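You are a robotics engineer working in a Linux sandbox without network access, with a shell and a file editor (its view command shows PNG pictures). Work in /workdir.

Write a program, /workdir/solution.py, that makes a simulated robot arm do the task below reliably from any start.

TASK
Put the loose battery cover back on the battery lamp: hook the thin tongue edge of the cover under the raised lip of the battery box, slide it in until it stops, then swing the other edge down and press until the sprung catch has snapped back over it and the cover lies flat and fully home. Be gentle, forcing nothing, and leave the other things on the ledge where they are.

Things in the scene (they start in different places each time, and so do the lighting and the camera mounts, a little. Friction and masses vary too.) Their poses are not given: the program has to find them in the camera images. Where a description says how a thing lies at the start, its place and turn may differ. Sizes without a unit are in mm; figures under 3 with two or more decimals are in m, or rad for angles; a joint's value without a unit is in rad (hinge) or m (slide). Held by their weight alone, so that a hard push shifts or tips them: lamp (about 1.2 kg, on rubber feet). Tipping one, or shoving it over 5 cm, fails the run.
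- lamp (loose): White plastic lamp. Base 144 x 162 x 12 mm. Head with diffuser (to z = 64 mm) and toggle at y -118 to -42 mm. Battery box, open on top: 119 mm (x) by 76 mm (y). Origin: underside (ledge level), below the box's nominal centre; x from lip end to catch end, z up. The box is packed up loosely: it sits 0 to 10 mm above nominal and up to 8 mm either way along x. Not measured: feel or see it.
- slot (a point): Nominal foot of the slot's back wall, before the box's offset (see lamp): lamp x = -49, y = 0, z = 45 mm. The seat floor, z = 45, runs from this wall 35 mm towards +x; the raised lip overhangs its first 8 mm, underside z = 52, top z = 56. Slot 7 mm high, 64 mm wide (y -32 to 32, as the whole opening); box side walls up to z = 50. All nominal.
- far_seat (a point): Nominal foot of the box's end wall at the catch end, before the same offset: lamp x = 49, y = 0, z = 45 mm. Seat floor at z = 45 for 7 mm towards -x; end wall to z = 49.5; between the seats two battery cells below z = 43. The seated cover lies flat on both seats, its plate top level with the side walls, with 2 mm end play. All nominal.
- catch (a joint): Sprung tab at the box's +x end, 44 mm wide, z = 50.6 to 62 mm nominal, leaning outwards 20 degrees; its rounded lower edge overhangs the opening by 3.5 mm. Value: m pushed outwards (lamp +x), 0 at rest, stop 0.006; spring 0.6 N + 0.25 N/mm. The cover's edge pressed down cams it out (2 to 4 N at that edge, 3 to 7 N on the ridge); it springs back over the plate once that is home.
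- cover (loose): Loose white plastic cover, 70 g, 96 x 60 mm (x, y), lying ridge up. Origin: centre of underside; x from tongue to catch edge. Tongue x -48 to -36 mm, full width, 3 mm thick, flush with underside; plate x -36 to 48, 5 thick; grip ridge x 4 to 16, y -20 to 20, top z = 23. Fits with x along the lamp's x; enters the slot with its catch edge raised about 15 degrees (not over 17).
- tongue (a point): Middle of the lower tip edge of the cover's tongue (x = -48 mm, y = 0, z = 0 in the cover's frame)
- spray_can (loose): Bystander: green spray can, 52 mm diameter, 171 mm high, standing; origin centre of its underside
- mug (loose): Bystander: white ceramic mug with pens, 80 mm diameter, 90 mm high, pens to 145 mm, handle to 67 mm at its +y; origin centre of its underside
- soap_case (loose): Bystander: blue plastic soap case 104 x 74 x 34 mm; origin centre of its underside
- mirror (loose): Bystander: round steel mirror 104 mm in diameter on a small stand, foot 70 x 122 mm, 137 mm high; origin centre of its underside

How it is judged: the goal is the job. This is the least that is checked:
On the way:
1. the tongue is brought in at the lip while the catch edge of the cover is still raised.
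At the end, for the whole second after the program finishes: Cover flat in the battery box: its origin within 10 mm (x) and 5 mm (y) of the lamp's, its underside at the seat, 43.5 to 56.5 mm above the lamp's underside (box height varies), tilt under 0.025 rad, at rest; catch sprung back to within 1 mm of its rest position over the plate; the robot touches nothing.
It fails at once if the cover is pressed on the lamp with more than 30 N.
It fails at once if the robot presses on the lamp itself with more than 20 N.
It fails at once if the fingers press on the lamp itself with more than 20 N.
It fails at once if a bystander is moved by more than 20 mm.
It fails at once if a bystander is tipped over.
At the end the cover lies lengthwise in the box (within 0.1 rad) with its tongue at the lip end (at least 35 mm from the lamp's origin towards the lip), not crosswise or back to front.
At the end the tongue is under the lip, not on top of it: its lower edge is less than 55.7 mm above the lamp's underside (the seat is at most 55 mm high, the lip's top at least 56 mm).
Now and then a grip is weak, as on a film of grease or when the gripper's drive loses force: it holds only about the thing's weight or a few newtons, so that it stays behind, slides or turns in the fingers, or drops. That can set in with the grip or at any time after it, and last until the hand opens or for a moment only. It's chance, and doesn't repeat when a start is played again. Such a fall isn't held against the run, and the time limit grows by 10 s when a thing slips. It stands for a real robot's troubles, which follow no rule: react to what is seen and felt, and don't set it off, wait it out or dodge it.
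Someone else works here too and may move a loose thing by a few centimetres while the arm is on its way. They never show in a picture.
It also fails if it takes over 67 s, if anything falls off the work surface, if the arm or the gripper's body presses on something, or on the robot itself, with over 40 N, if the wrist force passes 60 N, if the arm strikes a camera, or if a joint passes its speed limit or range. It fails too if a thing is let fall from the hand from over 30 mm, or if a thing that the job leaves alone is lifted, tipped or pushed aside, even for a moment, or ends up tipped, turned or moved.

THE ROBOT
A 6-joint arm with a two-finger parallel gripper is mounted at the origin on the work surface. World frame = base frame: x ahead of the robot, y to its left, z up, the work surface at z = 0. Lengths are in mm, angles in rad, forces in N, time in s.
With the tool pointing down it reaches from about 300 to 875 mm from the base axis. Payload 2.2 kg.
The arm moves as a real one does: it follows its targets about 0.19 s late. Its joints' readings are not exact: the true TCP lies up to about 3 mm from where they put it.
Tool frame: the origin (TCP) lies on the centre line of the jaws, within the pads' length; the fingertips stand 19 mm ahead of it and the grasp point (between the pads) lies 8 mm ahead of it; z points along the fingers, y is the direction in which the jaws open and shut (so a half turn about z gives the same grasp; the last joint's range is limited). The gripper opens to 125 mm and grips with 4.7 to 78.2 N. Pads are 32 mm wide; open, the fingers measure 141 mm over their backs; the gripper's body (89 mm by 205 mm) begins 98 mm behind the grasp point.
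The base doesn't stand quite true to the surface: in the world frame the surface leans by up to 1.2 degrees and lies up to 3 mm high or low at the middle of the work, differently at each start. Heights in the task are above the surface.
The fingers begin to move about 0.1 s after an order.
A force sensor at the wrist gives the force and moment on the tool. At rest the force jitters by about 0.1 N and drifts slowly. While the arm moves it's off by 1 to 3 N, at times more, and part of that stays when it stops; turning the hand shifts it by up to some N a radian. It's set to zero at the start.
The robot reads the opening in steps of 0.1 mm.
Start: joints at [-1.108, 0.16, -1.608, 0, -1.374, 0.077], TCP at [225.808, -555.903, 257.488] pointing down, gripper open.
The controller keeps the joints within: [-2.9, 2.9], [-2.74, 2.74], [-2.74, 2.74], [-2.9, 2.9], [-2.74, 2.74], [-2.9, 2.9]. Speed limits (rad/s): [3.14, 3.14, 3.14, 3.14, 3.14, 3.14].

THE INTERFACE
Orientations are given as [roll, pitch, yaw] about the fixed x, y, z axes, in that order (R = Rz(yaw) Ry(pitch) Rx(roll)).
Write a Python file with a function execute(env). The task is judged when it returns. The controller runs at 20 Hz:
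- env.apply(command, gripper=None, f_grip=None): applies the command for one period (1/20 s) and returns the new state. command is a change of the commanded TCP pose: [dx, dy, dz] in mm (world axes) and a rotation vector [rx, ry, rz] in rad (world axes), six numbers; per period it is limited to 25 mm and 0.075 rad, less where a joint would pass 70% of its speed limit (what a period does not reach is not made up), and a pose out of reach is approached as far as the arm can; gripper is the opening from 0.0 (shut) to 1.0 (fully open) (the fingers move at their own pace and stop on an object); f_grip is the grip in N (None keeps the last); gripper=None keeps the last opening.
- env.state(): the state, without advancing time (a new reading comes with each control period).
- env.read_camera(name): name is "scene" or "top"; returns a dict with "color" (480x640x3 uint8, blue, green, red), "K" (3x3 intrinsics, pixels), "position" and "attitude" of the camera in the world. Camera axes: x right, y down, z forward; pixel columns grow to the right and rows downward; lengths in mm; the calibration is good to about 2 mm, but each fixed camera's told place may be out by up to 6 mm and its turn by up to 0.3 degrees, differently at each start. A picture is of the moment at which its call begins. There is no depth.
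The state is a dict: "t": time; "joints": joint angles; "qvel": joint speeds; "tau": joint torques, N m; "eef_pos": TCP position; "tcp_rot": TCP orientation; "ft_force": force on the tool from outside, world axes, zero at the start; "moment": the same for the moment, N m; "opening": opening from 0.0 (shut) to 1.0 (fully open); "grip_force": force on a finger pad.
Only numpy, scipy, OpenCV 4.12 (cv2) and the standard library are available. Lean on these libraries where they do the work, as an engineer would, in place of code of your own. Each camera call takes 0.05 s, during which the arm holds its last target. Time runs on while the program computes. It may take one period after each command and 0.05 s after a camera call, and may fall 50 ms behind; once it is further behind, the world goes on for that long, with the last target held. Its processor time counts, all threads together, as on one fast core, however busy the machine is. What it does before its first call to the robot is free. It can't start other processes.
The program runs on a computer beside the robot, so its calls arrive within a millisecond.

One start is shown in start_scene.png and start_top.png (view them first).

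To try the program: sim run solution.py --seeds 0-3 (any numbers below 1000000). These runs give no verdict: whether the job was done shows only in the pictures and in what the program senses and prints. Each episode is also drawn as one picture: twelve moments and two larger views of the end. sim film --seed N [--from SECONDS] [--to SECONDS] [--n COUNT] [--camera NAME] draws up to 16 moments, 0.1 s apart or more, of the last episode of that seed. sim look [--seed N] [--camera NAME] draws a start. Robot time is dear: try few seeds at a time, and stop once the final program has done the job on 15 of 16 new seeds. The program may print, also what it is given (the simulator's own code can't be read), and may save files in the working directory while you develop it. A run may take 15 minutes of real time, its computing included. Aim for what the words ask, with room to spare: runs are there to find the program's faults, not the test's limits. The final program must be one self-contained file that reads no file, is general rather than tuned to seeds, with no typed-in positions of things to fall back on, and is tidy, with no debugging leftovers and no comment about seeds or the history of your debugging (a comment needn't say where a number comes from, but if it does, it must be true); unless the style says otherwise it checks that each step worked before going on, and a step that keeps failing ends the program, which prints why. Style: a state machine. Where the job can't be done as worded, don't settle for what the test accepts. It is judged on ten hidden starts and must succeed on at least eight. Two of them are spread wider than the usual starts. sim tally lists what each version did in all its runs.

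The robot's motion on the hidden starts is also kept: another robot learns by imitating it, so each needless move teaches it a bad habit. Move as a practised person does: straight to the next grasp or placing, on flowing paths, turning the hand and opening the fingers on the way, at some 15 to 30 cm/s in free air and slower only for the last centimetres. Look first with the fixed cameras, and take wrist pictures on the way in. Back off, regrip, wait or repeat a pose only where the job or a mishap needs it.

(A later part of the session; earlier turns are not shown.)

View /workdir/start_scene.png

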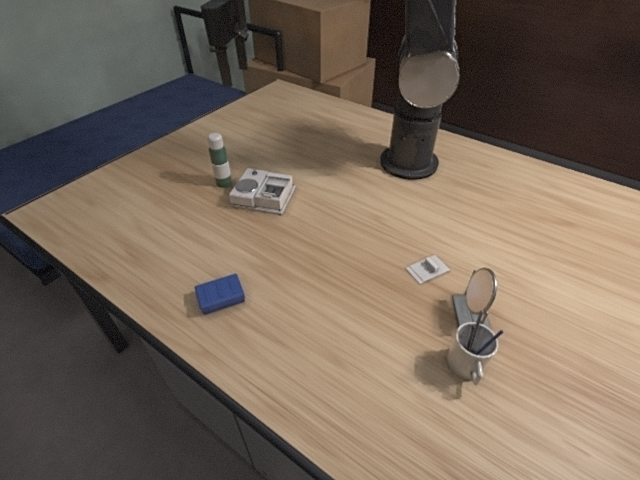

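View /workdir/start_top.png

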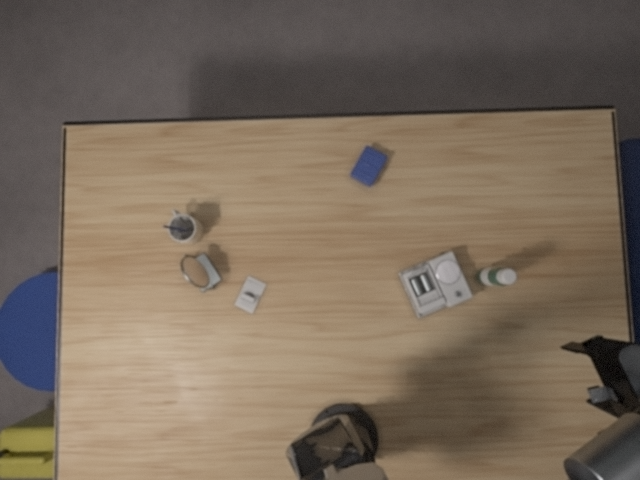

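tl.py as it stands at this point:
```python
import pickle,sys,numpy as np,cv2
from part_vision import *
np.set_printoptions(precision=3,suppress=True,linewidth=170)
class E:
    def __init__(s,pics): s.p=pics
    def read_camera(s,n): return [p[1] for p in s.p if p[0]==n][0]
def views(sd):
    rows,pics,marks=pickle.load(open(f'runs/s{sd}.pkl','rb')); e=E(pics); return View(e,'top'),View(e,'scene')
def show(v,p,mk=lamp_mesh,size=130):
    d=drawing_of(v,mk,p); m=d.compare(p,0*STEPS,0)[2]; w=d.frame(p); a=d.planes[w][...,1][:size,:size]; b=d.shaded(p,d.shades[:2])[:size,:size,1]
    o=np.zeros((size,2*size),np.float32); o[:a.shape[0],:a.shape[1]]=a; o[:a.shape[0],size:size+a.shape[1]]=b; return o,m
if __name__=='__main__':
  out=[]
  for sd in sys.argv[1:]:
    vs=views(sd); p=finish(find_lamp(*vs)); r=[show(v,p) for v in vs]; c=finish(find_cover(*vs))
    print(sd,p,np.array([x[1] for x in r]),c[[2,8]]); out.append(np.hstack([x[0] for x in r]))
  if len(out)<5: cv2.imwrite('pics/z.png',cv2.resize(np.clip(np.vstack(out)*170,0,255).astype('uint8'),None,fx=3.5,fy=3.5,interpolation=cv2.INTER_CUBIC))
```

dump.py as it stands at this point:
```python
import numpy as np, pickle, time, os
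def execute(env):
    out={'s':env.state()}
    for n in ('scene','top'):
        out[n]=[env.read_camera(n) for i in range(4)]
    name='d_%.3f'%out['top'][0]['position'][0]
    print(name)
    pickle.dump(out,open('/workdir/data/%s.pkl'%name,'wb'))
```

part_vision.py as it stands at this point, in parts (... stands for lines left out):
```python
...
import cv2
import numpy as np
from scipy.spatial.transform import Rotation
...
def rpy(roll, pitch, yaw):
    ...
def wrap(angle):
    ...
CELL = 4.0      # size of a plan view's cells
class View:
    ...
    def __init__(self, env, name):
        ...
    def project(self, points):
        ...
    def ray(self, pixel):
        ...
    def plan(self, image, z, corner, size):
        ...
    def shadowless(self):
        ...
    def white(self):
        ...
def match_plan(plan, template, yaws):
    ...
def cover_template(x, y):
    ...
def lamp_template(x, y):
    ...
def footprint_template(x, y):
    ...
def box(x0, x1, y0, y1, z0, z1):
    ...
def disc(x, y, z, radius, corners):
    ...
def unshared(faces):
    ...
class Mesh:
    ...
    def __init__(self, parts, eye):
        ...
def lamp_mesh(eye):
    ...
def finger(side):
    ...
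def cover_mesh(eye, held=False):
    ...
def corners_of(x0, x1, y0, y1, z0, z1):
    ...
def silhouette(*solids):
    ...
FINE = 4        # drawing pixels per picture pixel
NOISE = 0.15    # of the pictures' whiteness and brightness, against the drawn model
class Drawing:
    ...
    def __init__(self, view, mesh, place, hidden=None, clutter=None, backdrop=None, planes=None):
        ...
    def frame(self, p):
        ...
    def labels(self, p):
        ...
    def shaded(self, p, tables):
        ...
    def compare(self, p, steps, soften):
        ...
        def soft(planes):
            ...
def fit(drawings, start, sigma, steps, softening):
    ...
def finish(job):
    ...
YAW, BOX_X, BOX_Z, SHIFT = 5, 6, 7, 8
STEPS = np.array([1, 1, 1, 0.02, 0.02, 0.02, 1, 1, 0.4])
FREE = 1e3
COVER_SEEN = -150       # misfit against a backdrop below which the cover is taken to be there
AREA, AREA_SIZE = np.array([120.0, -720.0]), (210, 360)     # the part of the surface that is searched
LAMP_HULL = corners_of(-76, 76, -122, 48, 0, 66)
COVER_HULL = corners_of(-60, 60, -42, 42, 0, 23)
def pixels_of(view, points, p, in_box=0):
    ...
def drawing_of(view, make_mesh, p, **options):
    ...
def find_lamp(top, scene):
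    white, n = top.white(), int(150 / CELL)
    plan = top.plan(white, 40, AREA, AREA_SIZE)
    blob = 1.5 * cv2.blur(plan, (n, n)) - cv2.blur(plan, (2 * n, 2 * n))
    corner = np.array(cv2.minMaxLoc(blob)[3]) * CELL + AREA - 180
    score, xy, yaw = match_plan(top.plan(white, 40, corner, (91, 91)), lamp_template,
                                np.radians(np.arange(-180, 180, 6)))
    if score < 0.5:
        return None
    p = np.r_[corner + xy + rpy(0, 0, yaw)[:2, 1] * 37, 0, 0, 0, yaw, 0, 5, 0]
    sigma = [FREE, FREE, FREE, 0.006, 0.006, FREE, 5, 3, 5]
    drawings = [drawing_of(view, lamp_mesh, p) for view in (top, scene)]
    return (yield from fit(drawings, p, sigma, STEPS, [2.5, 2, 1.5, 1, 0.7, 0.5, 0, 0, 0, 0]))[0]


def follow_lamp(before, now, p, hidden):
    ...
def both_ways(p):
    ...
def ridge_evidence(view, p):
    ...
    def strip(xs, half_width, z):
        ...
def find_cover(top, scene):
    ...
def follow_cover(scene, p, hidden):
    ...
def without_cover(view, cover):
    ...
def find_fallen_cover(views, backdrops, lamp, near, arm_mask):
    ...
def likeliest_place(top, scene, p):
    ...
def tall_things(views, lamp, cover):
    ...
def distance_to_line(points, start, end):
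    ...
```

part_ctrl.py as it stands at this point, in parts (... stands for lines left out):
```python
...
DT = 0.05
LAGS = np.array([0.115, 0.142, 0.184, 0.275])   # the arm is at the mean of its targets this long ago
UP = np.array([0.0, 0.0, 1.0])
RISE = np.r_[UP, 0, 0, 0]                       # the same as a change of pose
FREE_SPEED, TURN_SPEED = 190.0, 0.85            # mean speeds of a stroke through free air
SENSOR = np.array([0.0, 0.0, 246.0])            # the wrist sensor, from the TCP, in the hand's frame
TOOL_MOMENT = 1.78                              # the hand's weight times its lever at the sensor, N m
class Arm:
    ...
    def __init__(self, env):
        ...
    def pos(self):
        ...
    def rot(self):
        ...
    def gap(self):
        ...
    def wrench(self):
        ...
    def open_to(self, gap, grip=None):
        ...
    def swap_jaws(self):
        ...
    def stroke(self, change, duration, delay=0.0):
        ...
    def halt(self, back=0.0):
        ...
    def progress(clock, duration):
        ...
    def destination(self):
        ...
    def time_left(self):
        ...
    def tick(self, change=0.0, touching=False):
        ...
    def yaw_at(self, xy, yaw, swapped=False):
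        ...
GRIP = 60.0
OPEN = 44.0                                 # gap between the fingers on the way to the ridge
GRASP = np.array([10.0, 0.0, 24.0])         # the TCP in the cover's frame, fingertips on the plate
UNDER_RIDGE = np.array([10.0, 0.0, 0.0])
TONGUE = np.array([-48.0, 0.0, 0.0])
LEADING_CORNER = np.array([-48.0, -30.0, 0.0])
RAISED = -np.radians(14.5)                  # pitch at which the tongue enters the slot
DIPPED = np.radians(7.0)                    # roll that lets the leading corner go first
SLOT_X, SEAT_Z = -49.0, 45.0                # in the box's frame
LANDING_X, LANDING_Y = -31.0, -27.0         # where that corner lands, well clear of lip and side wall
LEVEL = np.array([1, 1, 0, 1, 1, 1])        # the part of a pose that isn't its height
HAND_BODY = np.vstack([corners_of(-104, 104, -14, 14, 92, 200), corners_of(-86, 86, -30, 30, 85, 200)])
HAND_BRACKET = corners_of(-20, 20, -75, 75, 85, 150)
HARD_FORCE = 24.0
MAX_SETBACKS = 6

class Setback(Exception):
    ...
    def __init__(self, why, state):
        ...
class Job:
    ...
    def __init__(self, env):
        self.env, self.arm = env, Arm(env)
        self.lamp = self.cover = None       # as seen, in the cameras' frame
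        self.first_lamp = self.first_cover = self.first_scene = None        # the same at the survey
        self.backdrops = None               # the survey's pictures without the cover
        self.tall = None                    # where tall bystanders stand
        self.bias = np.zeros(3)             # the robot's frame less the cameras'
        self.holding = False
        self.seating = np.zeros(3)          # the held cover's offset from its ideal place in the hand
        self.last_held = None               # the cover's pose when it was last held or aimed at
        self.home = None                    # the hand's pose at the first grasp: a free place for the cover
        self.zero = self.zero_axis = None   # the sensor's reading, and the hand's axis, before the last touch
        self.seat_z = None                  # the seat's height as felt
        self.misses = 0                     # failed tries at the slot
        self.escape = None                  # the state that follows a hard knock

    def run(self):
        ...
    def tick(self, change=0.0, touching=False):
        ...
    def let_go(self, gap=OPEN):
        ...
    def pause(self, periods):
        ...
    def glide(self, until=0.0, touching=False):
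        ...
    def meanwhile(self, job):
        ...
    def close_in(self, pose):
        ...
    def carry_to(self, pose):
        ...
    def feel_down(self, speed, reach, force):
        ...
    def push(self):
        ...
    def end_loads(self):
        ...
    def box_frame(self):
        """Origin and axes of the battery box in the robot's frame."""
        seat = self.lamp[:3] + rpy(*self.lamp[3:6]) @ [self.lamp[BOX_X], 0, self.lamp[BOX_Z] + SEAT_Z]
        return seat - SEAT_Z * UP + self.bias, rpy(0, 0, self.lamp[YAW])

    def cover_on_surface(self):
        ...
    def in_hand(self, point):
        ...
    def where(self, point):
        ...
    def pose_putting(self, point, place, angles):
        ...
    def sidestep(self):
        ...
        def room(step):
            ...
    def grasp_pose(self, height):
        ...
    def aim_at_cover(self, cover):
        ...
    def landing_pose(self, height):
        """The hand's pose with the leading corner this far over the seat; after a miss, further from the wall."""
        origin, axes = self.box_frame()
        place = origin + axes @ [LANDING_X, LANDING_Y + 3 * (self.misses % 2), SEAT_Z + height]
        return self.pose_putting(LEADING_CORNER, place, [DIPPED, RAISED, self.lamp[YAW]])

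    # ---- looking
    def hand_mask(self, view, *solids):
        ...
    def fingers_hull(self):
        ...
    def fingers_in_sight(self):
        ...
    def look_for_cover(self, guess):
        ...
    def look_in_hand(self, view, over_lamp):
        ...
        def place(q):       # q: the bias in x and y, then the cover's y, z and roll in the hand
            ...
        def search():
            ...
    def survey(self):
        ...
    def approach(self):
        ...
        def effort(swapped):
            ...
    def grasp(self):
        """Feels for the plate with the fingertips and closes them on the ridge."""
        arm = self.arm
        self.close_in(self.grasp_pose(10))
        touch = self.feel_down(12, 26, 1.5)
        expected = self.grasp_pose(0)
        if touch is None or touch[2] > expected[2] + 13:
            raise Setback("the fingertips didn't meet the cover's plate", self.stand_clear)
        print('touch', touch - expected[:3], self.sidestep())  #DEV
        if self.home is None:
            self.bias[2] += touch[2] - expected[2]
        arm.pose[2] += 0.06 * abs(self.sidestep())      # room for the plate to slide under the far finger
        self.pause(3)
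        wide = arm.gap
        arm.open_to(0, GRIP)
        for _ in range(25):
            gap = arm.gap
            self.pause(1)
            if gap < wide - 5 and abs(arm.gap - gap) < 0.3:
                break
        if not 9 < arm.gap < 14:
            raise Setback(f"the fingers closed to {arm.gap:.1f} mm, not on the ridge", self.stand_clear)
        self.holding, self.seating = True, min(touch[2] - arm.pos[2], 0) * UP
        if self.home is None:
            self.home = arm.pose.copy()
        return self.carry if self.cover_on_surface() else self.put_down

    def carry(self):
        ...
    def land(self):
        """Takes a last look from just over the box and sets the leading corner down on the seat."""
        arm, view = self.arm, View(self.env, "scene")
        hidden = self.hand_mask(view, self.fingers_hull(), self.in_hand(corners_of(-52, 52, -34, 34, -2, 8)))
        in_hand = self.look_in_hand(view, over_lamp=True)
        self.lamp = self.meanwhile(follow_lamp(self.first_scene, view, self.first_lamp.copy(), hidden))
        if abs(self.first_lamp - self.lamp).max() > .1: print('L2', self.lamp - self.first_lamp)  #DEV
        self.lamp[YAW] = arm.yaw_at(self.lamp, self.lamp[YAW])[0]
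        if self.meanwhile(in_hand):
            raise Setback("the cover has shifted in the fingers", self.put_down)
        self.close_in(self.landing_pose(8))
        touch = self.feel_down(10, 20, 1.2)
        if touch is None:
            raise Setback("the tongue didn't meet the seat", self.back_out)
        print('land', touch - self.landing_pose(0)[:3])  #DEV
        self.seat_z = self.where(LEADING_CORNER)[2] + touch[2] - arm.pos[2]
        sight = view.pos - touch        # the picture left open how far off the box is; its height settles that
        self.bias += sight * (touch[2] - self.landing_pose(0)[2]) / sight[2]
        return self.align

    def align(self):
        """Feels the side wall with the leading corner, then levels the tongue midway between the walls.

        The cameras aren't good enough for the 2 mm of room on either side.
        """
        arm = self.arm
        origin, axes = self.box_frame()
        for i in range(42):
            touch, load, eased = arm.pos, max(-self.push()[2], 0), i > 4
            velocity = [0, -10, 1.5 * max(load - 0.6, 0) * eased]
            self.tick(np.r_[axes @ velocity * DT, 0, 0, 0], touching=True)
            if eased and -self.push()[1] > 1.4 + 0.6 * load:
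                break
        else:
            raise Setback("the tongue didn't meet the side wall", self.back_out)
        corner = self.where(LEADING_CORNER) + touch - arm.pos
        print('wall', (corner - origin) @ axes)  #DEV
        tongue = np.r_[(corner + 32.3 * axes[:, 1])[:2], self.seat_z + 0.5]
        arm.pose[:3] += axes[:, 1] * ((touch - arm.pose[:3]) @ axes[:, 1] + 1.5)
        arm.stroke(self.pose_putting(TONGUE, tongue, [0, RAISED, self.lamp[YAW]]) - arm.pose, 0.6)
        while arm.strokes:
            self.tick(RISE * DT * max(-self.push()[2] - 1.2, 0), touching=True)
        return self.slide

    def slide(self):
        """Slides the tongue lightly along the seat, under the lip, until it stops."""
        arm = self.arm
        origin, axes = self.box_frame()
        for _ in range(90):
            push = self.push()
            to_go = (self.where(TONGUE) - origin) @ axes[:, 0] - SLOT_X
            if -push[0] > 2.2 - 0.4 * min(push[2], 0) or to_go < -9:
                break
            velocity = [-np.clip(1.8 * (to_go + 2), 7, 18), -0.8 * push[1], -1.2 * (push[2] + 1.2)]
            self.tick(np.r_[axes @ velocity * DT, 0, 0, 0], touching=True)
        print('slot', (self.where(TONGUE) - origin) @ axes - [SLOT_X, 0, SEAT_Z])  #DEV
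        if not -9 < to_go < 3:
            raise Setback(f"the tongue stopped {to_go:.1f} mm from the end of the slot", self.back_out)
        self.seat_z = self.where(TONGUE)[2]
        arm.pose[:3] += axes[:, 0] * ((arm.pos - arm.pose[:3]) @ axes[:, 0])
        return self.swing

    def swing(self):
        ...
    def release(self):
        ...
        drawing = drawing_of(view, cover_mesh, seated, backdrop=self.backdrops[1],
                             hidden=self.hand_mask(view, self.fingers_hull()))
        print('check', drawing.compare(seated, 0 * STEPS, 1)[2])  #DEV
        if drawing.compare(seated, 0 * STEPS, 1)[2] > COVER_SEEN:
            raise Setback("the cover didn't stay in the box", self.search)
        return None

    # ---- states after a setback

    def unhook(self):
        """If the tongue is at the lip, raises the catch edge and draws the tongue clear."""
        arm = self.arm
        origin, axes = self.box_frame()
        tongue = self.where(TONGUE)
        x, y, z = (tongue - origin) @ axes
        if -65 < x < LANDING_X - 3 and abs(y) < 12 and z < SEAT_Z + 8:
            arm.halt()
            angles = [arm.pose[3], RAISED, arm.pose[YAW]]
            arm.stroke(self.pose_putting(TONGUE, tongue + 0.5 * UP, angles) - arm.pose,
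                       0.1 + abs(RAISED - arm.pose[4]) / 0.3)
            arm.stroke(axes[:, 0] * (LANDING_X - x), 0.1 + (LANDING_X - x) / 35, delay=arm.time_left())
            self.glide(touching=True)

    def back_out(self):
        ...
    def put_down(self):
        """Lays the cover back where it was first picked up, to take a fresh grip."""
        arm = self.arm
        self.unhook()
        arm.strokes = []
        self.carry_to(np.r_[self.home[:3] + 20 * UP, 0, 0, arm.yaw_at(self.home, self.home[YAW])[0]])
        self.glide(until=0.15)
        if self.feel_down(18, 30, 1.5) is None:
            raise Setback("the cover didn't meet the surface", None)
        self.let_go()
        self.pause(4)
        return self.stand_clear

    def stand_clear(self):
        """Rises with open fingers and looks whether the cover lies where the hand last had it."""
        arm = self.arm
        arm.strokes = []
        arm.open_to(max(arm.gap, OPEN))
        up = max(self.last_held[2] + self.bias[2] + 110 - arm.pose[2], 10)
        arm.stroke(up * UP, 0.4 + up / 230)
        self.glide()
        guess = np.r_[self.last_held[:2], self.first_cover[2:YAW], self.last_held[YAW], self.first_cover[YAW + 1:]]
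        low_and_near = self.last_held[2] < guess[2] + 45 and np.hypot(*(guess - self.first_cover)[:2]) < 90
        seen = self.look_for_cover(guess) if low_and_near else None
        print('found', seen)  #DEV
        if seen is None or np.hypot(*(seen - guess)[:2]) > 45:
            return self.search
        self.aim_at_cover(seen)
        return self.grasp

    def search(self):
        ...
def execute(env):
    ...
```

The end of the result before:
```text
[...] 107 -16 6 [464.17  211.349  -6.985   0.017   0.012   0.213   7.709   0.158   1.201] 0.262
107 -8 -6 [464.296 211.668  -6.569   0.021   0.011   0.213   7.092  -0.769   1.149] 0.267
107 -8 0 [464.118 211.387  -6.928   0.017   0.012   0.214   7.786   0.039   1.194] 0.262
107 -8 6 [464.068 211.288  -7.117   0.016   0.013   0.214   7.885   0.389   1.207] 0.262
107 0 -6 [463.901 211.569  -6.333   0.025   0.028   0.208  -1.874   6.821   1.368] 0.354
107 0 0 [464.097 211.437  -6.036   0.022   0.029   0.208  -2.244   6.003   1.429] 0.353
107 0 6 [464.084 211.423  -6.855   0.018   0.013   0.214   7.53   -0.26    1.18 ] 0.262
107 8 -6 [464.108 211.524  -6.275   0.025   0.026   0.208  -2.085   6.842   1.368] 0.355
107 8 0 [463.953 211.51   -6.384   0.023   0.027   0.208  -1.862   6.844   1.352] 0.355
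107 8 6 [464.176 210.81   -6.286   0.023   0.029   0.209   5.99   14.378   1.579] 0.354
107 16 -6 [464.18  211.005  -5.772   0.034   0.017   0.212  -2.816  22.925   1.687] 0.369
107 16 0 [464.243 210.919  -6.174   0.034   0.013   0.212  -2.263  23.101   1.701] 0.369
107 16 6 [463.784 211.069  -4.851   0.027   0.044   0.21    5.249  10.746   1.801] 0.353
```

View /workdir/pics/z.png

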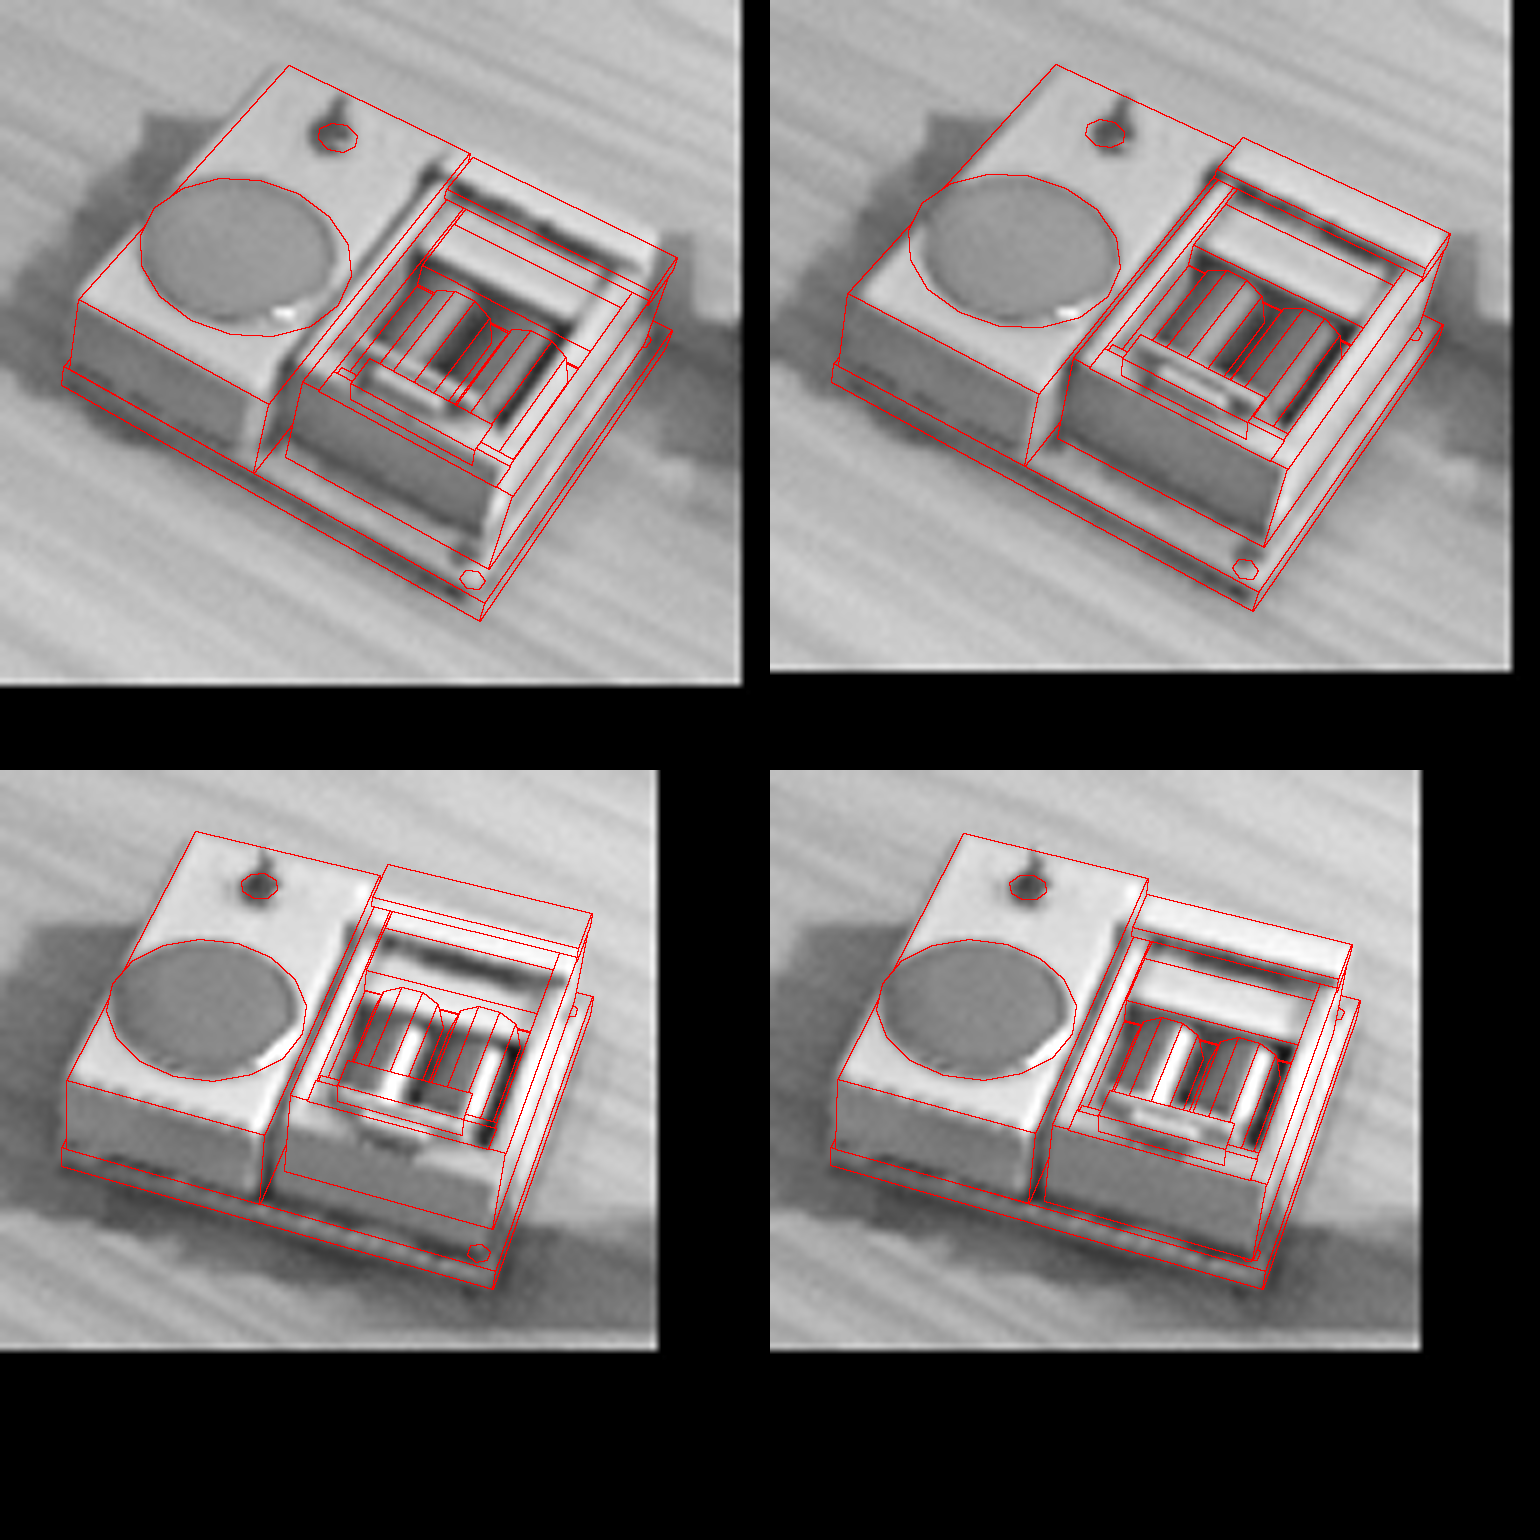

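```bash
cd /workdir && cat > tl3.py <<'E'
from tl import *
import time,glob,multiprocessing as mp
class E2:
    def __init__(s,d): s.d=d
    def read_camera(s,n): return s.d[n][0]
def anyviews(k):
    if k.startswith('data'): e=E2(pickle.load(open(k,'rb'))); return View(e,'top'),View(e,'scene')
    return views(k)
KEYS=[str(i) for i in list(range(3,41))+[105,107]]+['data/s0.pkl','data/s1.pkl','data/s2.pkl']+sorted(glob.glob('data/d_*.pkl'))
sigma = [FREE, FREE, FREE, 0.006, 0.006, FREE, 5, 3, 5]
def truth(k):
    vs=anyviews(k); p=finish(find_lamp(*vs)); ds=[drawing_of(v,lamp_mesh,p) for v in vs]; res=[]
    for dz in (-8,0,8):
      for bx in (-6,0,6):
       for bz in (1,7):
        q=p.copy(); ray=vs[0].pos-p[:3]; q[:3]+=ray/ray[2]*dz; q[3:5]=0; q[6:8]=bx,bz
        res.append(finish(fit(ds,q,sigma,STEPS,[2,1.5,1,.7,.5,0,0,0,0,0]))[::-1])
    return min(res,key=lambda r:r[0])
def slot(p): return p[:3]+rpy(*p[3:6])@[p[6]-40,0,45+p[7]]
def test(k):
    vs=anyviews(k); t=time.process_time(); p=finish(find_lamp(*vs)); t=time.process_time()-t
    return p,np.mean([drawing_of(v,lamp_mesh,p).compare(p,0*STEPS,0)[2] for v in vs]),t
if __name__=='__main__':
    import os
    T=pickle.load(open('truth.pkl','rb')) if os.path.exists('truth.pkl') else {}
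    with mp.Pool(os.cpu_count()) as P:
        new=[k for k in KEYS if k not in T]; T.update(zip(new,P.map(truth,new))); pickle.dump(T,open('truth.pkl','wb'))
        R=P.map(test,KEYS)
    D=[]
    for k,(p,m,t) in zip(KEYS,R):
        d=slot(p)-slot(T[k][1]); D.append(np.linalg.norm(d))
        if D[-1]>1 or abs(m-T[k][0])>.006: print(k,d,'%.3f %.3f'%(m,T[k][0]),p[6:],T[k][1][6:])
    print(len(D),'mean %.2f max %.2f'%(np.mean(D),max(D)),'time %.2f'%np.mean([r[2] for r in R]),'misfit max %.3f'%max(r[1] for r in R))
E
nproc; export OPENBLAS_NUM_THREADS=1; time python3 tl3.py
cat > dump.py <<'E'
import pickle
def execute(env):
    out={n:[env.read_camera(n)] for n in ('top','scene')}
    name='d_%.3f'%out['top'][0]['position'][0]
    print(name)
    pickle.dump(out,open('/workdir/data/%s.pkl'%name,'wb'))
E
```

```text
4
4 [ 0.782 -0.344  1.388] 0.253 0.249 [ 2.368  4.242 -0.148] [ 1.674  2.983 -0.194]
7 [ 0.097 -0.042 -1.315] 0.212 0.208 [2.761 3.036 1.626] [2.914 4.729 1.304]
18 [ 0.138 -0.114  1.671] 0.198 0.197 [-4.24   2.792  0.034] [-4.721  0.92   0.147]
28 [-0.29  -0.711 -0.898] 0.244 0.231 [ 8.376 -0.136  0.239] [ 8.105 -1.247  0.066]
30 [-0.551 -0.357 -0.837] 0.211 0.209 [3.845 1.437 1.514] [4.379 1.712 1.369]
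34 [5.938 0.5   5.104] 0.249 0.249 [9.598 5.834 0.524] [ 3.991  1.366 -0.024]
105 [ -0.198   0.297 -10.528] 0.323 0.207 [-1.457 -0.014 -0.433] [-0.597  6.944 -2.736]
107 [-8.864 -1.969  7.719] 0.352 0.261 [-2.248  6.045  1.402] [ 7.675 -0.001  1.224]
data/s0.pkl [-0.175 -0.693 -0.792] 0.251 0.234 [9.53  5.211 2.031] [9.423 2.515 1.737]
data/s1.pkl [-0.698 -0.364 -0.621] 0.179 0.179 [-5.838  6.312 -3.442] [-4.965  6.567 -3.403]
data/s2.pkl [-0.078 -0.656 -0.25 ] 0.285 0.264 [4.356 3.423 2.687] [3.925 0.799 2.521]
43 mean 1.19 max 11.92 time 0.40 misfit max 0.352

real	1m20.799s
user	4m46.948s
sys	0m0.962s
```

```bash
cd /workdir && sim run dump.py --seeds 200-229 | grep -c "ran (" ; ls data | wc -l; export OPENBLAS_NUM_THREADS=1; time python3 tl3.py
```

```text
30
42
4 [ 0.782 -0.344  1.388] 0.253 0.249 [ 2.368  4.242 -0.148] [ 1.674  2.983 -0.194]
7 [ 0.097 -0.042 -1.315] 0.212 0.208 [2.761 3.036 1.626] [2.914 4.729 1.304]
18 [ 0.138 -0.114  1.671] 0.198 0.197 [-4.24   2.792  0.034] [-4.721  0.92   0.147]
28 [-0.29  -0.711 -0.898] 0.244 0.231 [ 8.376 -0.136  0.239] [ 8.105 -1.247  0.066]
30 [-0.551 -0.357 -0.837] 0.211 0.209 [3.845 1.437 1.514] [4.379 1.712 1.369]
34 [5.938 0.5   5.104] 0.249 0.249 [9.598 5.834 0.524] [ 3.991  1.366 -0.024]
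105 [ -0.198   0.297 -10.528] 0.323 0.207 [-1.457 -0.014 -0.433] [-0.597  6.944 -2.736]
107 [-8.864 -1.969  7.719] 0.352 0.261 [-2.248  6.045  1.402] [ 7.675 -0.001  1.224]
data/s0.pkl [-0.175 -0.693 -0.792] 0.251 0.234 [9.53  5.211 2.031] [9.423 2.515 1.737]
data/s1.pkl [-0.698 -0.364 -0.621] 0.179 0.179 [-5.838  6.312 -3.442] [-4.965  6.567 -3.403]
data/s2.pkl [-0.078 -0.656 -0.25 ] 0.285 0.264 [4.356 3.423 2.687] [3.925 0.799 2.521]
data/d_483.902.pkl [0.237 0.792 1.094] 0.304 0.298 [ 9.721  7.101 -0.798] [ 9.622  3.74  -0.511]
data/d_493.045.pkl [-5.829  0.924 -6.09 ] 0.309 0.274 [ 4.664 -2.738 -5.909] [10.785  3.986 -6.101]
data/d_501.380.pkl [-1.56   0.327 -1.917] 0.203 0.197 [ 2.899  1.083 -4.451] [ 4.764  2.852 -4.435]
73 mean 0.98 max 11.92 time 0.41 misfit max 0.352

real	1m7.016s
user	4m1.062s
sys	0m1.847s
```

```bash
cd /workdir && python3 pl.py 107 7 18
```

View /workdir/pics/p.png

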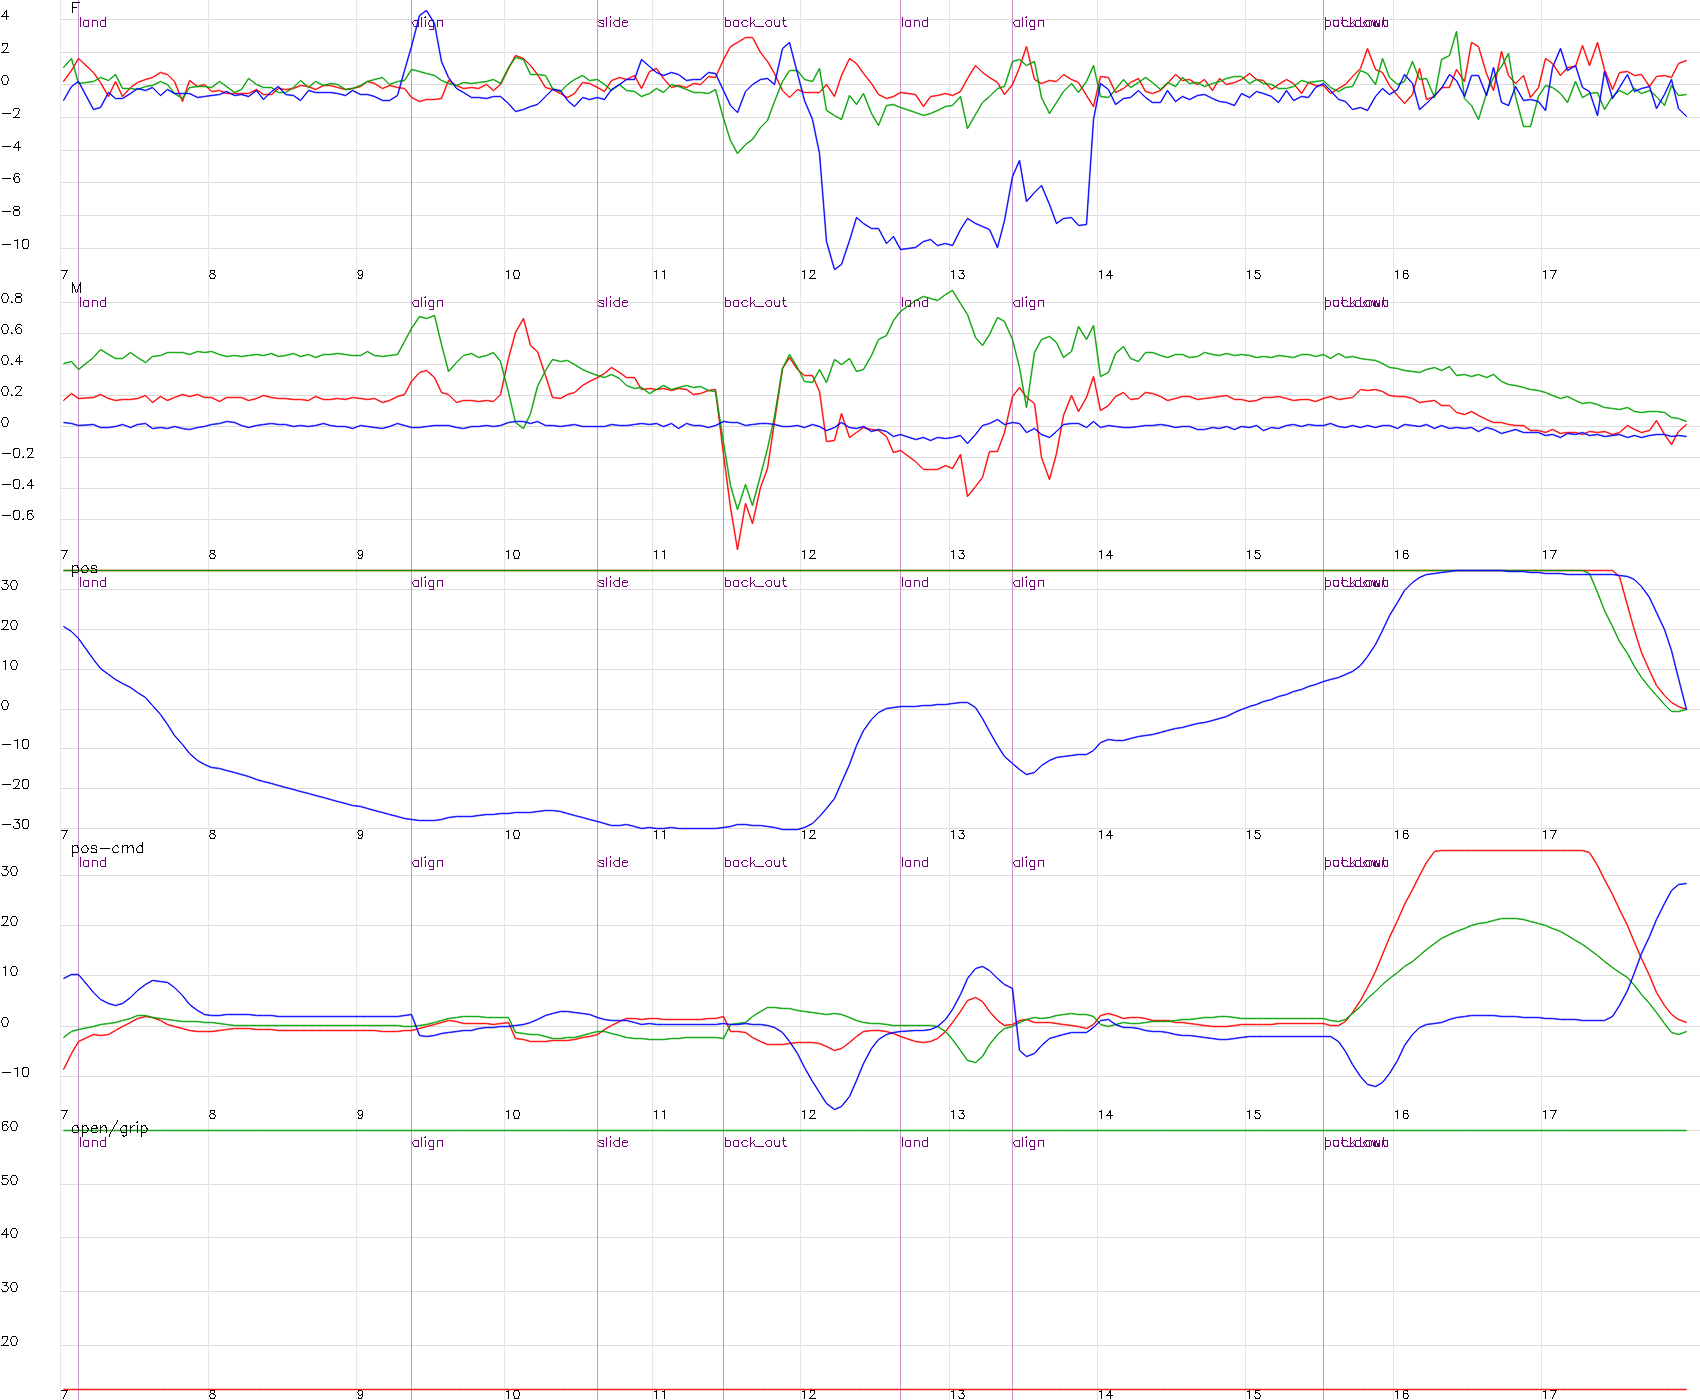

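```bash
cd /workdir && cp part_ctrl.py ctrl_v64.py && cp part_vision.py vision_v64.py && python3 - <<'E'
def sub(f,pairs):
    t=open(f).read()
    for a,b in pairs:
        assert t.count(a)==1,a
        t=t.replace(a,b)
    open(f,'w').write(t)
sub('part_vision.py',[('''    return (yield from fit(drawings, p, sigma, STEPS, [2.5, 2, 1.5, 1, 0.7, 0.5, 0, 0, 0, 0]))[0]
''','''    p, _ = yield from fit(drawings, p, sigma, STEPS, [2.5, 2, 1.5, 1, 1])
    fits = []
    for offsets in (-6, 6), (0, 5), (6, 7), (6, 1):     # the box's parallel edges are easily taken for one another
        start = np.r_[p[:3], 0, 0, p[YAW], offsets, p[SHIFT]]
        fits.append((yield from fit(drawings, start, sigma, STEPS, [1.5, 1, 1, 0.5, 0.5])))
    p, _ = min(fits, key=lambda f: f[1])
    return (yield from fit(drawings, p, sigma, STEPS, [0.5, 0, 0, 0]))[0]
''')])
sub('part_ctrl.py',[
('LANDING_X, LANDING_Y = -31.0, -27.0','LANDING_X, LANDING_Y = -31.0, -25.0'),
('''        self.seat_z = None                  # the seat's height as felt
        self.misses = 0                     # failed tries at the slot
''','''        self.seat_z = None                  # the seat's height as felt
        self.felt = np.zeros(3)             # the box's place as felt at this try, less its place as seen
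        self.landed_x = LANDING_X           # where along the box the tongue came down, clear of the lip
        self.misses = self.fumbles = 0      # failed tries at the slot and at the ridge
'''),
('return seat - SEAT_Z * UP + self.bias, rpy','return seat - SEAT_Z * UP + self.bias + self.felt, rpy'),
('LANDING_Y + 3 * (self.misses % 2)','LANDING_Y + 5 * (self.misses % 2)'),
('''        self.bias += sight * (touch[2] - self.landing_pose(0)[2]) / sight[2]
''','''        self.felt = sight * (touch[2] - self.landing_pose(0)[2]) / sight[2]
'''),
('for i in range(42):','for i in range(48):'),
('''        origin, axes = self.box_frame()
        for _ in range(90):
            push = self.push()
''','''        origin, axes = self.box_frame()
        self.landed_x = (self.where(TONGUE) - origin) @ axes[:, 0]
        for _ in range(110):
            push = self.push()
'''),
('''            if -push[0] > 2.2 - 0.4 * min(push[2], 0) or to_go < -9:
                break
''','''            stopped = -push[0] > 2.2 - 0.4 * min(push[2], 0)
            if stopped or to_go < -15:
                break
'''),
('''        if not -9 < to_go < 3:
            raise Setback(f"the tongue stopped {to_go:.1f} mm from the end of the slot", self.back_out)
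''','''        if not stopped:
            raise Setback("the tongue didn't meet the end of the slot", self.back_out)
        if to_go > 4 + 6 * self.misses:     # a stop that comes again counts for more than the cameras' estimate
            raise Setback(f"the tongue stopped {to_go:.1f} mm from the end of the slot", self.back_out)
'''),
('''        if -65 < x < LANDING_X - 3 and abs(y) < 12 and z < SEAT_Z + 8:
''','''        back = self.landed_x - x
        if 2 < back < 45 and abs(y) < 16 and z < SEAT_Z + 8:
'''),
('''axes[:, 0] * (LANDING_X - x), 0.1 + (LANDING_X - x) / 35, delay=arm.time_left())
            self.glide(touching=True)
''','''axes[:, 0] * back, 0.1 + back / 35, delay=arm.time_left())
            self.glide(touching=True)
            self.pause(2)
        self.felt, self.landed_x = np.zeros(3), LANDING_X
'''),
('''"""If the tongue is at the lip, raises the catch edge and draws the tongue clear."""''','''"""Ends a try. If the tongue is at the lip, raises the catch edge and draws it back to where it came down."""'''),
('''        if touch is None or touch[2] > expected[2] + 13:
            raise Setback("the fingertips didn't meet the cover's plate", self.stand_clear)
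''','''        if touch is None or touch[2] > expected[2] + 13:
            raise self.fumble("the fingertips didn't meet the cover's plate")
'''),
('''raise Setback(f"the fingers closed to {arm.gap:.1f} mm, not on the ridge", self.stand_clear)''','''raise self.fumble(f"the fingers closed to {arm.gap:.1f} mm, not on the ridge")'''),
('''    # ---- states after a setback
''','''    # ---- states after a setback

    def fumble(self, why):
        """The setback for a missed grasp; after every second one the cover is sought afresh."""
        self.fumbles += 1
        return Setback(why, self.stand_clear if self.fumbles % 2 else self.search)
'''),
('''        arm.strokes = []
        way = np.r_[arm.pose[:2] * 320''','''        arm.strokes = []
        arm.open_to(max(arm.gap, OPEN))
        way = np.r_[arm.pose[:2] * 320'''),
])
E
export OPENBLAS_NUM_THREADS=1; python3 tl3.py
cat > tl4.py <<'E'
from tl3 import *
for k in KEYS:
    vs=anyviews(k); c=finish(find_cover(*vs)); e=[[ridge_evidence(v,q) for v in vs] for q in both_ways(c)]
    m=[drawing_of(v,cover_mesh,c).compare(c,0*STEPS,0)[2] for v in vs]; l=T[k][1] if 0 else pickle.load(open('truth.pkl','rb'))[k][1]
    print(k[-11:].ljust(11),c[[0,1,2,5,8]].round(1),'dz %.1f ds %.1f'%(c[2]-l[2],c[8]-l[8]),np.round(np.ravel(e),2),'margin %.2f'%(sum(e[0])-sum(e[1])),np.round(m,2))
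E
python3 tl4.py
```

```text
7 [ 0.     0.116 -1.937] 0.210 0.208 [2.2   1.741 1.745] [2.914 4.729 1.304]
18 [ 0.133 -0.087  1.299] 0.199 0.197 [-4.224  2.372  0.039] [-4.721  0.92   0.147]
28 [-0.012 -0.743 -0.671] 0.239 0.231 [ 9.165 -0.158  0.205] [ 8.105 -1.247  0.066]
data/s0.pkl [ 0.085 -1.108 -0.964] 0.254 0.234 [10.372  5.762  2.164] [9.423 2.515 1.737]
data/s2.pkl [ 0.063 -0.82  -0.715] 0.278 0.264 [4.175 2.547 2.927] [3.925 0.799 2.521]
data/d_471.420.pkl [ 0.006 -0.43  -0.437] 0.210 0.203 [ 8.961  4.82  -0.376] [ 8.565  3.705 -0.471]
data/d_483.902.pkl [0.525 0.12  0.359] 0.307 0.298 [10.176  5.207 -0.445] [ 9.622  3.74  -0.511]
data/d_493.045.pkl [-0.842 -0.729 -1.383] 0.282 0.274 [10.144  3.241 -5.782] [10.785  3.986 -6.101]
73 mean 0.42 max 1.94 time 1.04 misfit max 0.307
3           [594.3  85.3  -6.5   0.2   1.5] dz 1.7 ds 0.3 [0.39 0.56 0.1  0.01] margin 0.84 [0.14 0.19]
4           [ 644.7 -164.4    3.1    0.8   -1. ] dz -3.3 ds -0.8 [ 0.44  0.17 -0.12  0.  ] margin 0.73 [0.24 0.18]
5           [568.4 189.    2.5   3.9  -1.1] dz 5.6 ds 1.4 [ 0.64  0.53 -0.12 -0.14] margin 1.43 [0.32 0.3 ]
6           [ 577.4 -139.2   -4.3    2.8   -0.7] dz -2.5 ds -0.5 [ 0.38  0.85 -0.13 -0.14] margin 1.50 [0.23 0.3 ]
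7           [593.3 137.8   2.4  -0.6   1.9] dz 1.0 ds 0.6 [ 0.55  0.84 -0.06 -0.02] margin 1.48 [0.22 0.31]
8           [ 534.8 -262.3   -4.3   -1.2   -0.9] dz 3.4 ds -0.5 [ 0.44  0.53  0.01 -0.17] margin 1.13 [0.21 0.21]
9           [651.8  91.5   3.    3.9   2.4] dz -3.8 ds -0.6 [ 0.5   0.48 -0.13 -0.14] margin 1.25 [0.23 0.23]
10          [ 477.8 -263.9   -4.2    4.2    0.2] dz -3.4 ds -1.3 [ 0.44  0.34  0.   -0.02] margin 0.79 [0.24 0.22]
11          [ 586.3 -193.6   -3.7    2.8   -2. ] dz -0.8 ds 0.4 [ 0.25  0.75 -0.02 -0.03] margin 1.05 [0.09 0.16]
12          [394.  325.5  -7.1   3.8  -1.5] dz -8.9 ds -0.2 [ 0.49  0.43 -0.09 -0.08] margin 1.09 [0.33 0.49]
13          [592.8 221.6   8.1   2.9   0.7] dz 4.0 ds -0.5 [ 0.3   0.76 -0.03 -0.11] margin 1.20 [0.14 0.24]
14          [670.8 136.4  -3.2   1.8  -0.6] dz -1.9 ds -0.5 [0.5  0.62 0.16 0.31] margin 0.66 [0.23 0.21]
15          [ 481.3 -210.9   -9.1    3.9    0.4] dz -6.6 ds 0.6 [ 0.43  0.31 -0.07 -0.1 ] margin 0.90 [0.19 0.26]
16          [612.8  85.8 -13.3   3.2   2.5] dz -3.5 ds -0.1 [ 0.48  0.68 -0.12 -0.17] margin 1.45 [0.23 0.18]
17          [ 433.4 -119.2   -9.2    1.2   -4.3] dz -4.3 ds 0.1 [ 0.35  0.1  -0.06  0.08] margin 0.43 [0.19 0.17]
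18          [501.  289.7  -5.6  -0.8   0.6] dz -4.4 ds 0.5 [0.28 0.55 0.03 0.1 ] margin 0.69 [0.28 0.32]
19          [603.9 222.    8.1   1.1   0.6] dz -1.0 ds 0.2 [ 0.43  0.44 -0.02  0.07] margin 0.82 [0.27 0.24]
20          [538.  218.3  -5.4   1.9   0.9] dz -10.6 ds 0.0 [ 0.51  0.9  -0.11 -0.09] margin 1.61 [0.28 0.35]
21          [ 566.7 -140.9   13.3    3.9   -0.6] dz -0.1 ds 1.0 [ 0.43  0.44 -0.07 -0.27] margin 1.21 [0.17 0.22]
22          [426.3 203.1  -1.1   2.8   2.7] dz -0.1 ds -0.2 [ 0.62  1.    0.08 -0.15] margin 1.69 [0.25 0.24]
23          [ 637.3 -134.9    2.2    4.3    2.8] dz 1.9 ds 0.1 [ 0.5   0.48 -0.07 -0.18] margin 1.23 [0.18 0.17]
24          [601.6 137.8  -0.5   0.8  -3.3] dz 3.6 ds -0.3 [0.42 0.34 0.03 0.03] margin 0.70 [0.2 0.2]
25          [ 540.5 -291.1    3.7    4.     0. ] dz 5.1 ds 1.0 [ 0.43  0.13 -0.    0.14] margin 0.42 [0.2  0.17]
26          [605.3 -59.9 -14.6   1.1  -0.9] dz -1.5 ds -1.1 [ 0.46  0.07 -0.18 -0.  ] margin 0.71 [0.26 0.2 ]
27          [450.7 246.2  -4.4   4.4   2.7] dz 3.3 ds 0.4 [ 0.65  0.77 -0.15 -0.32] margin 1.89 [0.32 0.29]
28          [ 445.4 -248.3   -2.9    0.2    0.6] dz -4.8 ds 0.6 [ 0.24  0.46 -0.04  0.03] margin 0.71 [0.09 0.15]
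29          [508.7 -76.2  -0.3   4.6  -2. ] dz 6.0 ds 0.4 [ 0.46  0.36  0.08 -0.12] margin 0.86 [0.27 0.23]
30          [ 520.9 -187.6   -4.     3.3   -0.1] dz 7.6 ds -1.5 [ 0.55  0.49 -0.14 -0.13] margin 1.31 [0.25 0.19]
31          [615.5 201.   14.4   0.8   0.5] dz 3.2 ds 0.5 [ 0.47  0.24 -0.01  0.01] margin 0.72 [0.28 0.21]
32          [596.4 232.6  11.6   0.4  -3.1] dz -0.5 ds -0.6 [0.33 0.53 0.14 0.01] margin 0.72 [0.12 0.16]
33          [537.  235.3  -1.    1.4   0.6] dz -3.7 ds -0.1 [0.51 0.47 0.11 0.1 ] margin 0.77 [0.22 0.22]
34          [ 482.2 -164.7   -4.5    0.6   -0.4] dz -3.1 ds -0.4 [0.27 0.33 0.04 0.03] margin 0.53 [0.1  0.16]
35          [480.8  83.9   5.4   1.4  -2.4] dz 0.8 ds -1.4 [ 0.45  0.33 -0.21  0.1 ] margin 0.89 [0.28 0.26]
36          [441.8 -65.8  -2.1   3.1   2.4] dz 2.6 ds 0.2 [ 0.44  1.   -0.   -0.31] margin 1.76 [0.15 0.21]
37          [447.  135.1  -7.5  -1.6   1.4] dz -7.9 ds -0.4 [ 0.51  0.49 -0.17 -0.23] margin 1.39 [0.31 0.25]
38          [ 489.7 -169.2   15.9    2.6   -1.7] dz 5.3 ds 0.5 [ 0.22  0.62 -0.01  0.05] margin 0.81 [0.09 0.15]
39          [611.2  68.1  -6.5  -0.2   0.9] dz 1.5 ds -0.0 [ 0.26  0.58 -0.01 -0.01] margin 0.86 [0.13 0.14]
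40          [505.4 151.8 -13.3   4.4   1.6] dz -6.5 ds 1.7 [ 0.45  0.66 -0.04 -0.17] margin 1.32 [0.21 0.24]
105         [ 530.7 -128.4   23.7    0.9   -2.2] dz -0.5 ds 0.5 [0.41 0.22 0.07 0.04] margin 0.52 [0.21 0.16]
107         [ 427.9 -230.9   -5.6    1.     0.4] dz 1.4 ds -0.8 [0.36 0.19 0.08 0.14] margin 0.33 [0.16 0.18]
data/s0.pkl [ 578.4 -167.7   11.8    0.1    1.2] dz -7.1 ds -0.5 [ 0.32  0.51 -0.02 -0.01] margin 0.85 [0.11 0.16]
data/s1.pkl [599.2 252.9  -5.2   2.5  -4.7] dz -2.3 ds -1.3 [ 0.43  0.76 -0.11 -0.14] margin 1.44 [0.23 0.2 ]
data/s2.pkl [ 636.7 -103.5   -4.    -1.     3.5] dz -8.7 ds 0.9 [ 0.46  0.74 -0.04 -0.17] margin 1.40 [0.25 0.31]
451.690.pkl [475.6 263.9  -0.3   2.1  -2.6] dz -1.0 ds -1.2 [0.59 1.08 0.26 0.12] margin 1.29 [0.18 0.24]
458.354.pkl [ 575.2 -249.2    1.    -1.1    0.5] dz 0.5 ds 0.1 [ 0.4   0.5  -0.02 -0.24] margin 1.15 [0.2  0.22]
462.313.pkl [622.9 170.5   0.    4.3  -0.9] dz 2.3 ds -0.4 [ 0.58  0.68 -0.12 -0.42] margin 1.79 [0.33 0.32]
464.737.pkl [ 490.1 -197.6   -0.4    2.8    1.7] dz -4.2 ds -0.0 [ 0.48  0.86  0.15 -0.16] margin 1.36 [0.18 0.25]
466.826.pkl [ 597.  -101.2   -2.    -0.4   -0.2] dz 4.3 ds -0.3 [ 0.31  0.45  0.04 -0.04] margin 0.76 [0.11 0.15]
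469.128.pkl [ 464.5 -183.7   -3.4    1.3   -4.2] dz 0.4 ds 0.1 [0.29 0.1  0.1  0.06] margin 0.22 [0.14 0.19]
470.470.pkl [656.8 233.4  -4.4  -1.   -0.4] dz 3.0 ds -0.4 [ 0.56  0.87 -0.06  0.07] margin 1.41 [0.18 0.27]
470.685.pkl [439.9 -27.7  -9.1   3.   -1.1] dz -4.9 ds -0.5 [ 0.35  0.86 -0.01 -0.28] margin 1.50 [0.21 0.33]
471.420.pkl [ 572.1 -151.6   -2.3   -0.8   -0.4] dz -3.8 ds 0.1 [ 0.38  0.7  -0.11 -0.23] margin 1.42 [0.2  0.27]
473.712.pkl [472.2 133.8   4.2  -0.5   2.1] dz -6.7 ds -0.1 [ 0.24  0.53  0.   -0.06] margin 0.84 [0.08 0.15]
479.359.pkl [544.8 131.2   1.2   1.5   3.7] dz -4.9 ds 1.4 [ 0.26  0.45  0.02 -0.02] margin 0.71 [0.11 0.14]
483.902.pkl [ 627.  -124.7   11.1    0.8   -1. ] dz -1.3 ds -0.5 [ 0.43 -0.03 -0.1  -0.03] margin 0.53 [0.25 0.23]
484.084.pkl [526.5 312.9  -6.7   2.9   1. ] dz -6.0 ds 1.3 [ 0.2   1.18  0.05 -0.62] margin 1.95 [0.12 0.25]
485.620.pkl [602.1  -4.8  -3.6   2.   -0.8] dz -2.8 ds -0.7 [ 0.42  0.63 -0.18 -0.1 ] margin 1.33 [0.28 0.3 ]
486.241.pkl [560.1 267.2  -6.5  -1.4  -3.3] dz -2.7 ds -0.6 [ 0.49  1.11 -0.05  0.04] margin 1.60 [0.19 0.25]
486.415.pkl [ 436.2 -221.2   -4.     3.3    0.2] dz -1.5 ds 0.3 [ 0.33  0.77 -0.01 -0.42] margin 1.53 [0.09 0.15]
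486.421.pkl [ 476.9 -260.8   -5.1    1.7    1.2] dz 1.2 ds -0.3 [ 0.3   0.11 -0.03 -0.01] margin 0.45 [0.22 0.17]
487.748.pkl [450.6 -45.3   1.8   1.   -0.9] dz 5.9 ds -0.4 [ 0.41  0.   -0.1   0.03] margin 0.48 [0.28 0.2 ]
493.045.pkl [ 515.3 -105.2    7.4    1.1   -5.4] dz 3.5 ds 0.7 [ 0.55 -0.39 -0.08  0.13] margin 0.10 [0.28 0.35]
498.248.pkl [ 529.6 -273.4   -0.4   -1.1   -0.7] dz -4.6 ds -0.7 [ 0.47  0.9   0.03 -0.26] margin 1.59 [0.2  0.31]
501.380.pkl [ 626.  -146.3   -5.3   -0.3   -4.2] dz -2.5 ds 0.3 [ 0.33  0.54  0.01 -0.08] margin 0.94 [0.13 0.17]
501.827.pkl [425.9 206.1   2.1   4.1  -0.2] dz 6.6 ds 0.4 [ 0.28  1.01  0.   -0.15] margin 1.43 [0.14 0.23]
501.906.pkl [509.1  89.2  -7.8  -0.3   3.5] dz -2.0 ds 0.2 [ 0.48  0.66 -0.02  0.01] margin 1.15 [0.18 0.21]
502.550.pkl [548.3 -70.6  -0.7   4.2   2.7] dz 1.7 ds -0.7 [ 0.44  0.57 -0.08 -0.26] margin 1.35 [0.27 0.27]
505.540.pkl [ 661.3 -150.5    7.8    2.2   -2.6] dz 1.2 ds 0.8 [0.39 0.52 0.06 0.08] margin 0.76 [0.19 0.31]
506.913.pkl [694.4 -89.1  -3.6   1.5  -0.5] dz -4.0 ds -1.4 [ 0.39  0.21 -0.18  0.12] margin 0.67 [0.28 0.23]
508.097.pkl [565.9 -36.9  -2.1   0.5   1.7] dz 0.4 ds 0.2 [ 0.5   0.18 -0.03 -0.  ] margin 0.72 [0.22 0.22]
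509.245.pkl [ 580.  -204.1    6.3   -1.     3. ] dz 1.9 ds 0.1 [ 0.44  0.71 -0.03 -0.21] margin 1.39 [0.22 0.28]
514.231.pkl [617.3 -60.4   5.4   2.5  -0.5] dz -1.1 ds -0.4 [ 0.37  0.73 -0.19 -0.03] margin 1.32 [0.24 0.32]
516.159.pkl [500.7  68.7   3.9   3.5  -0.9] dz -0.2 ds 0.8 [ 0.46  0.64 -0.09 -0.22] margin 1.41 [0.23 0.24]
```

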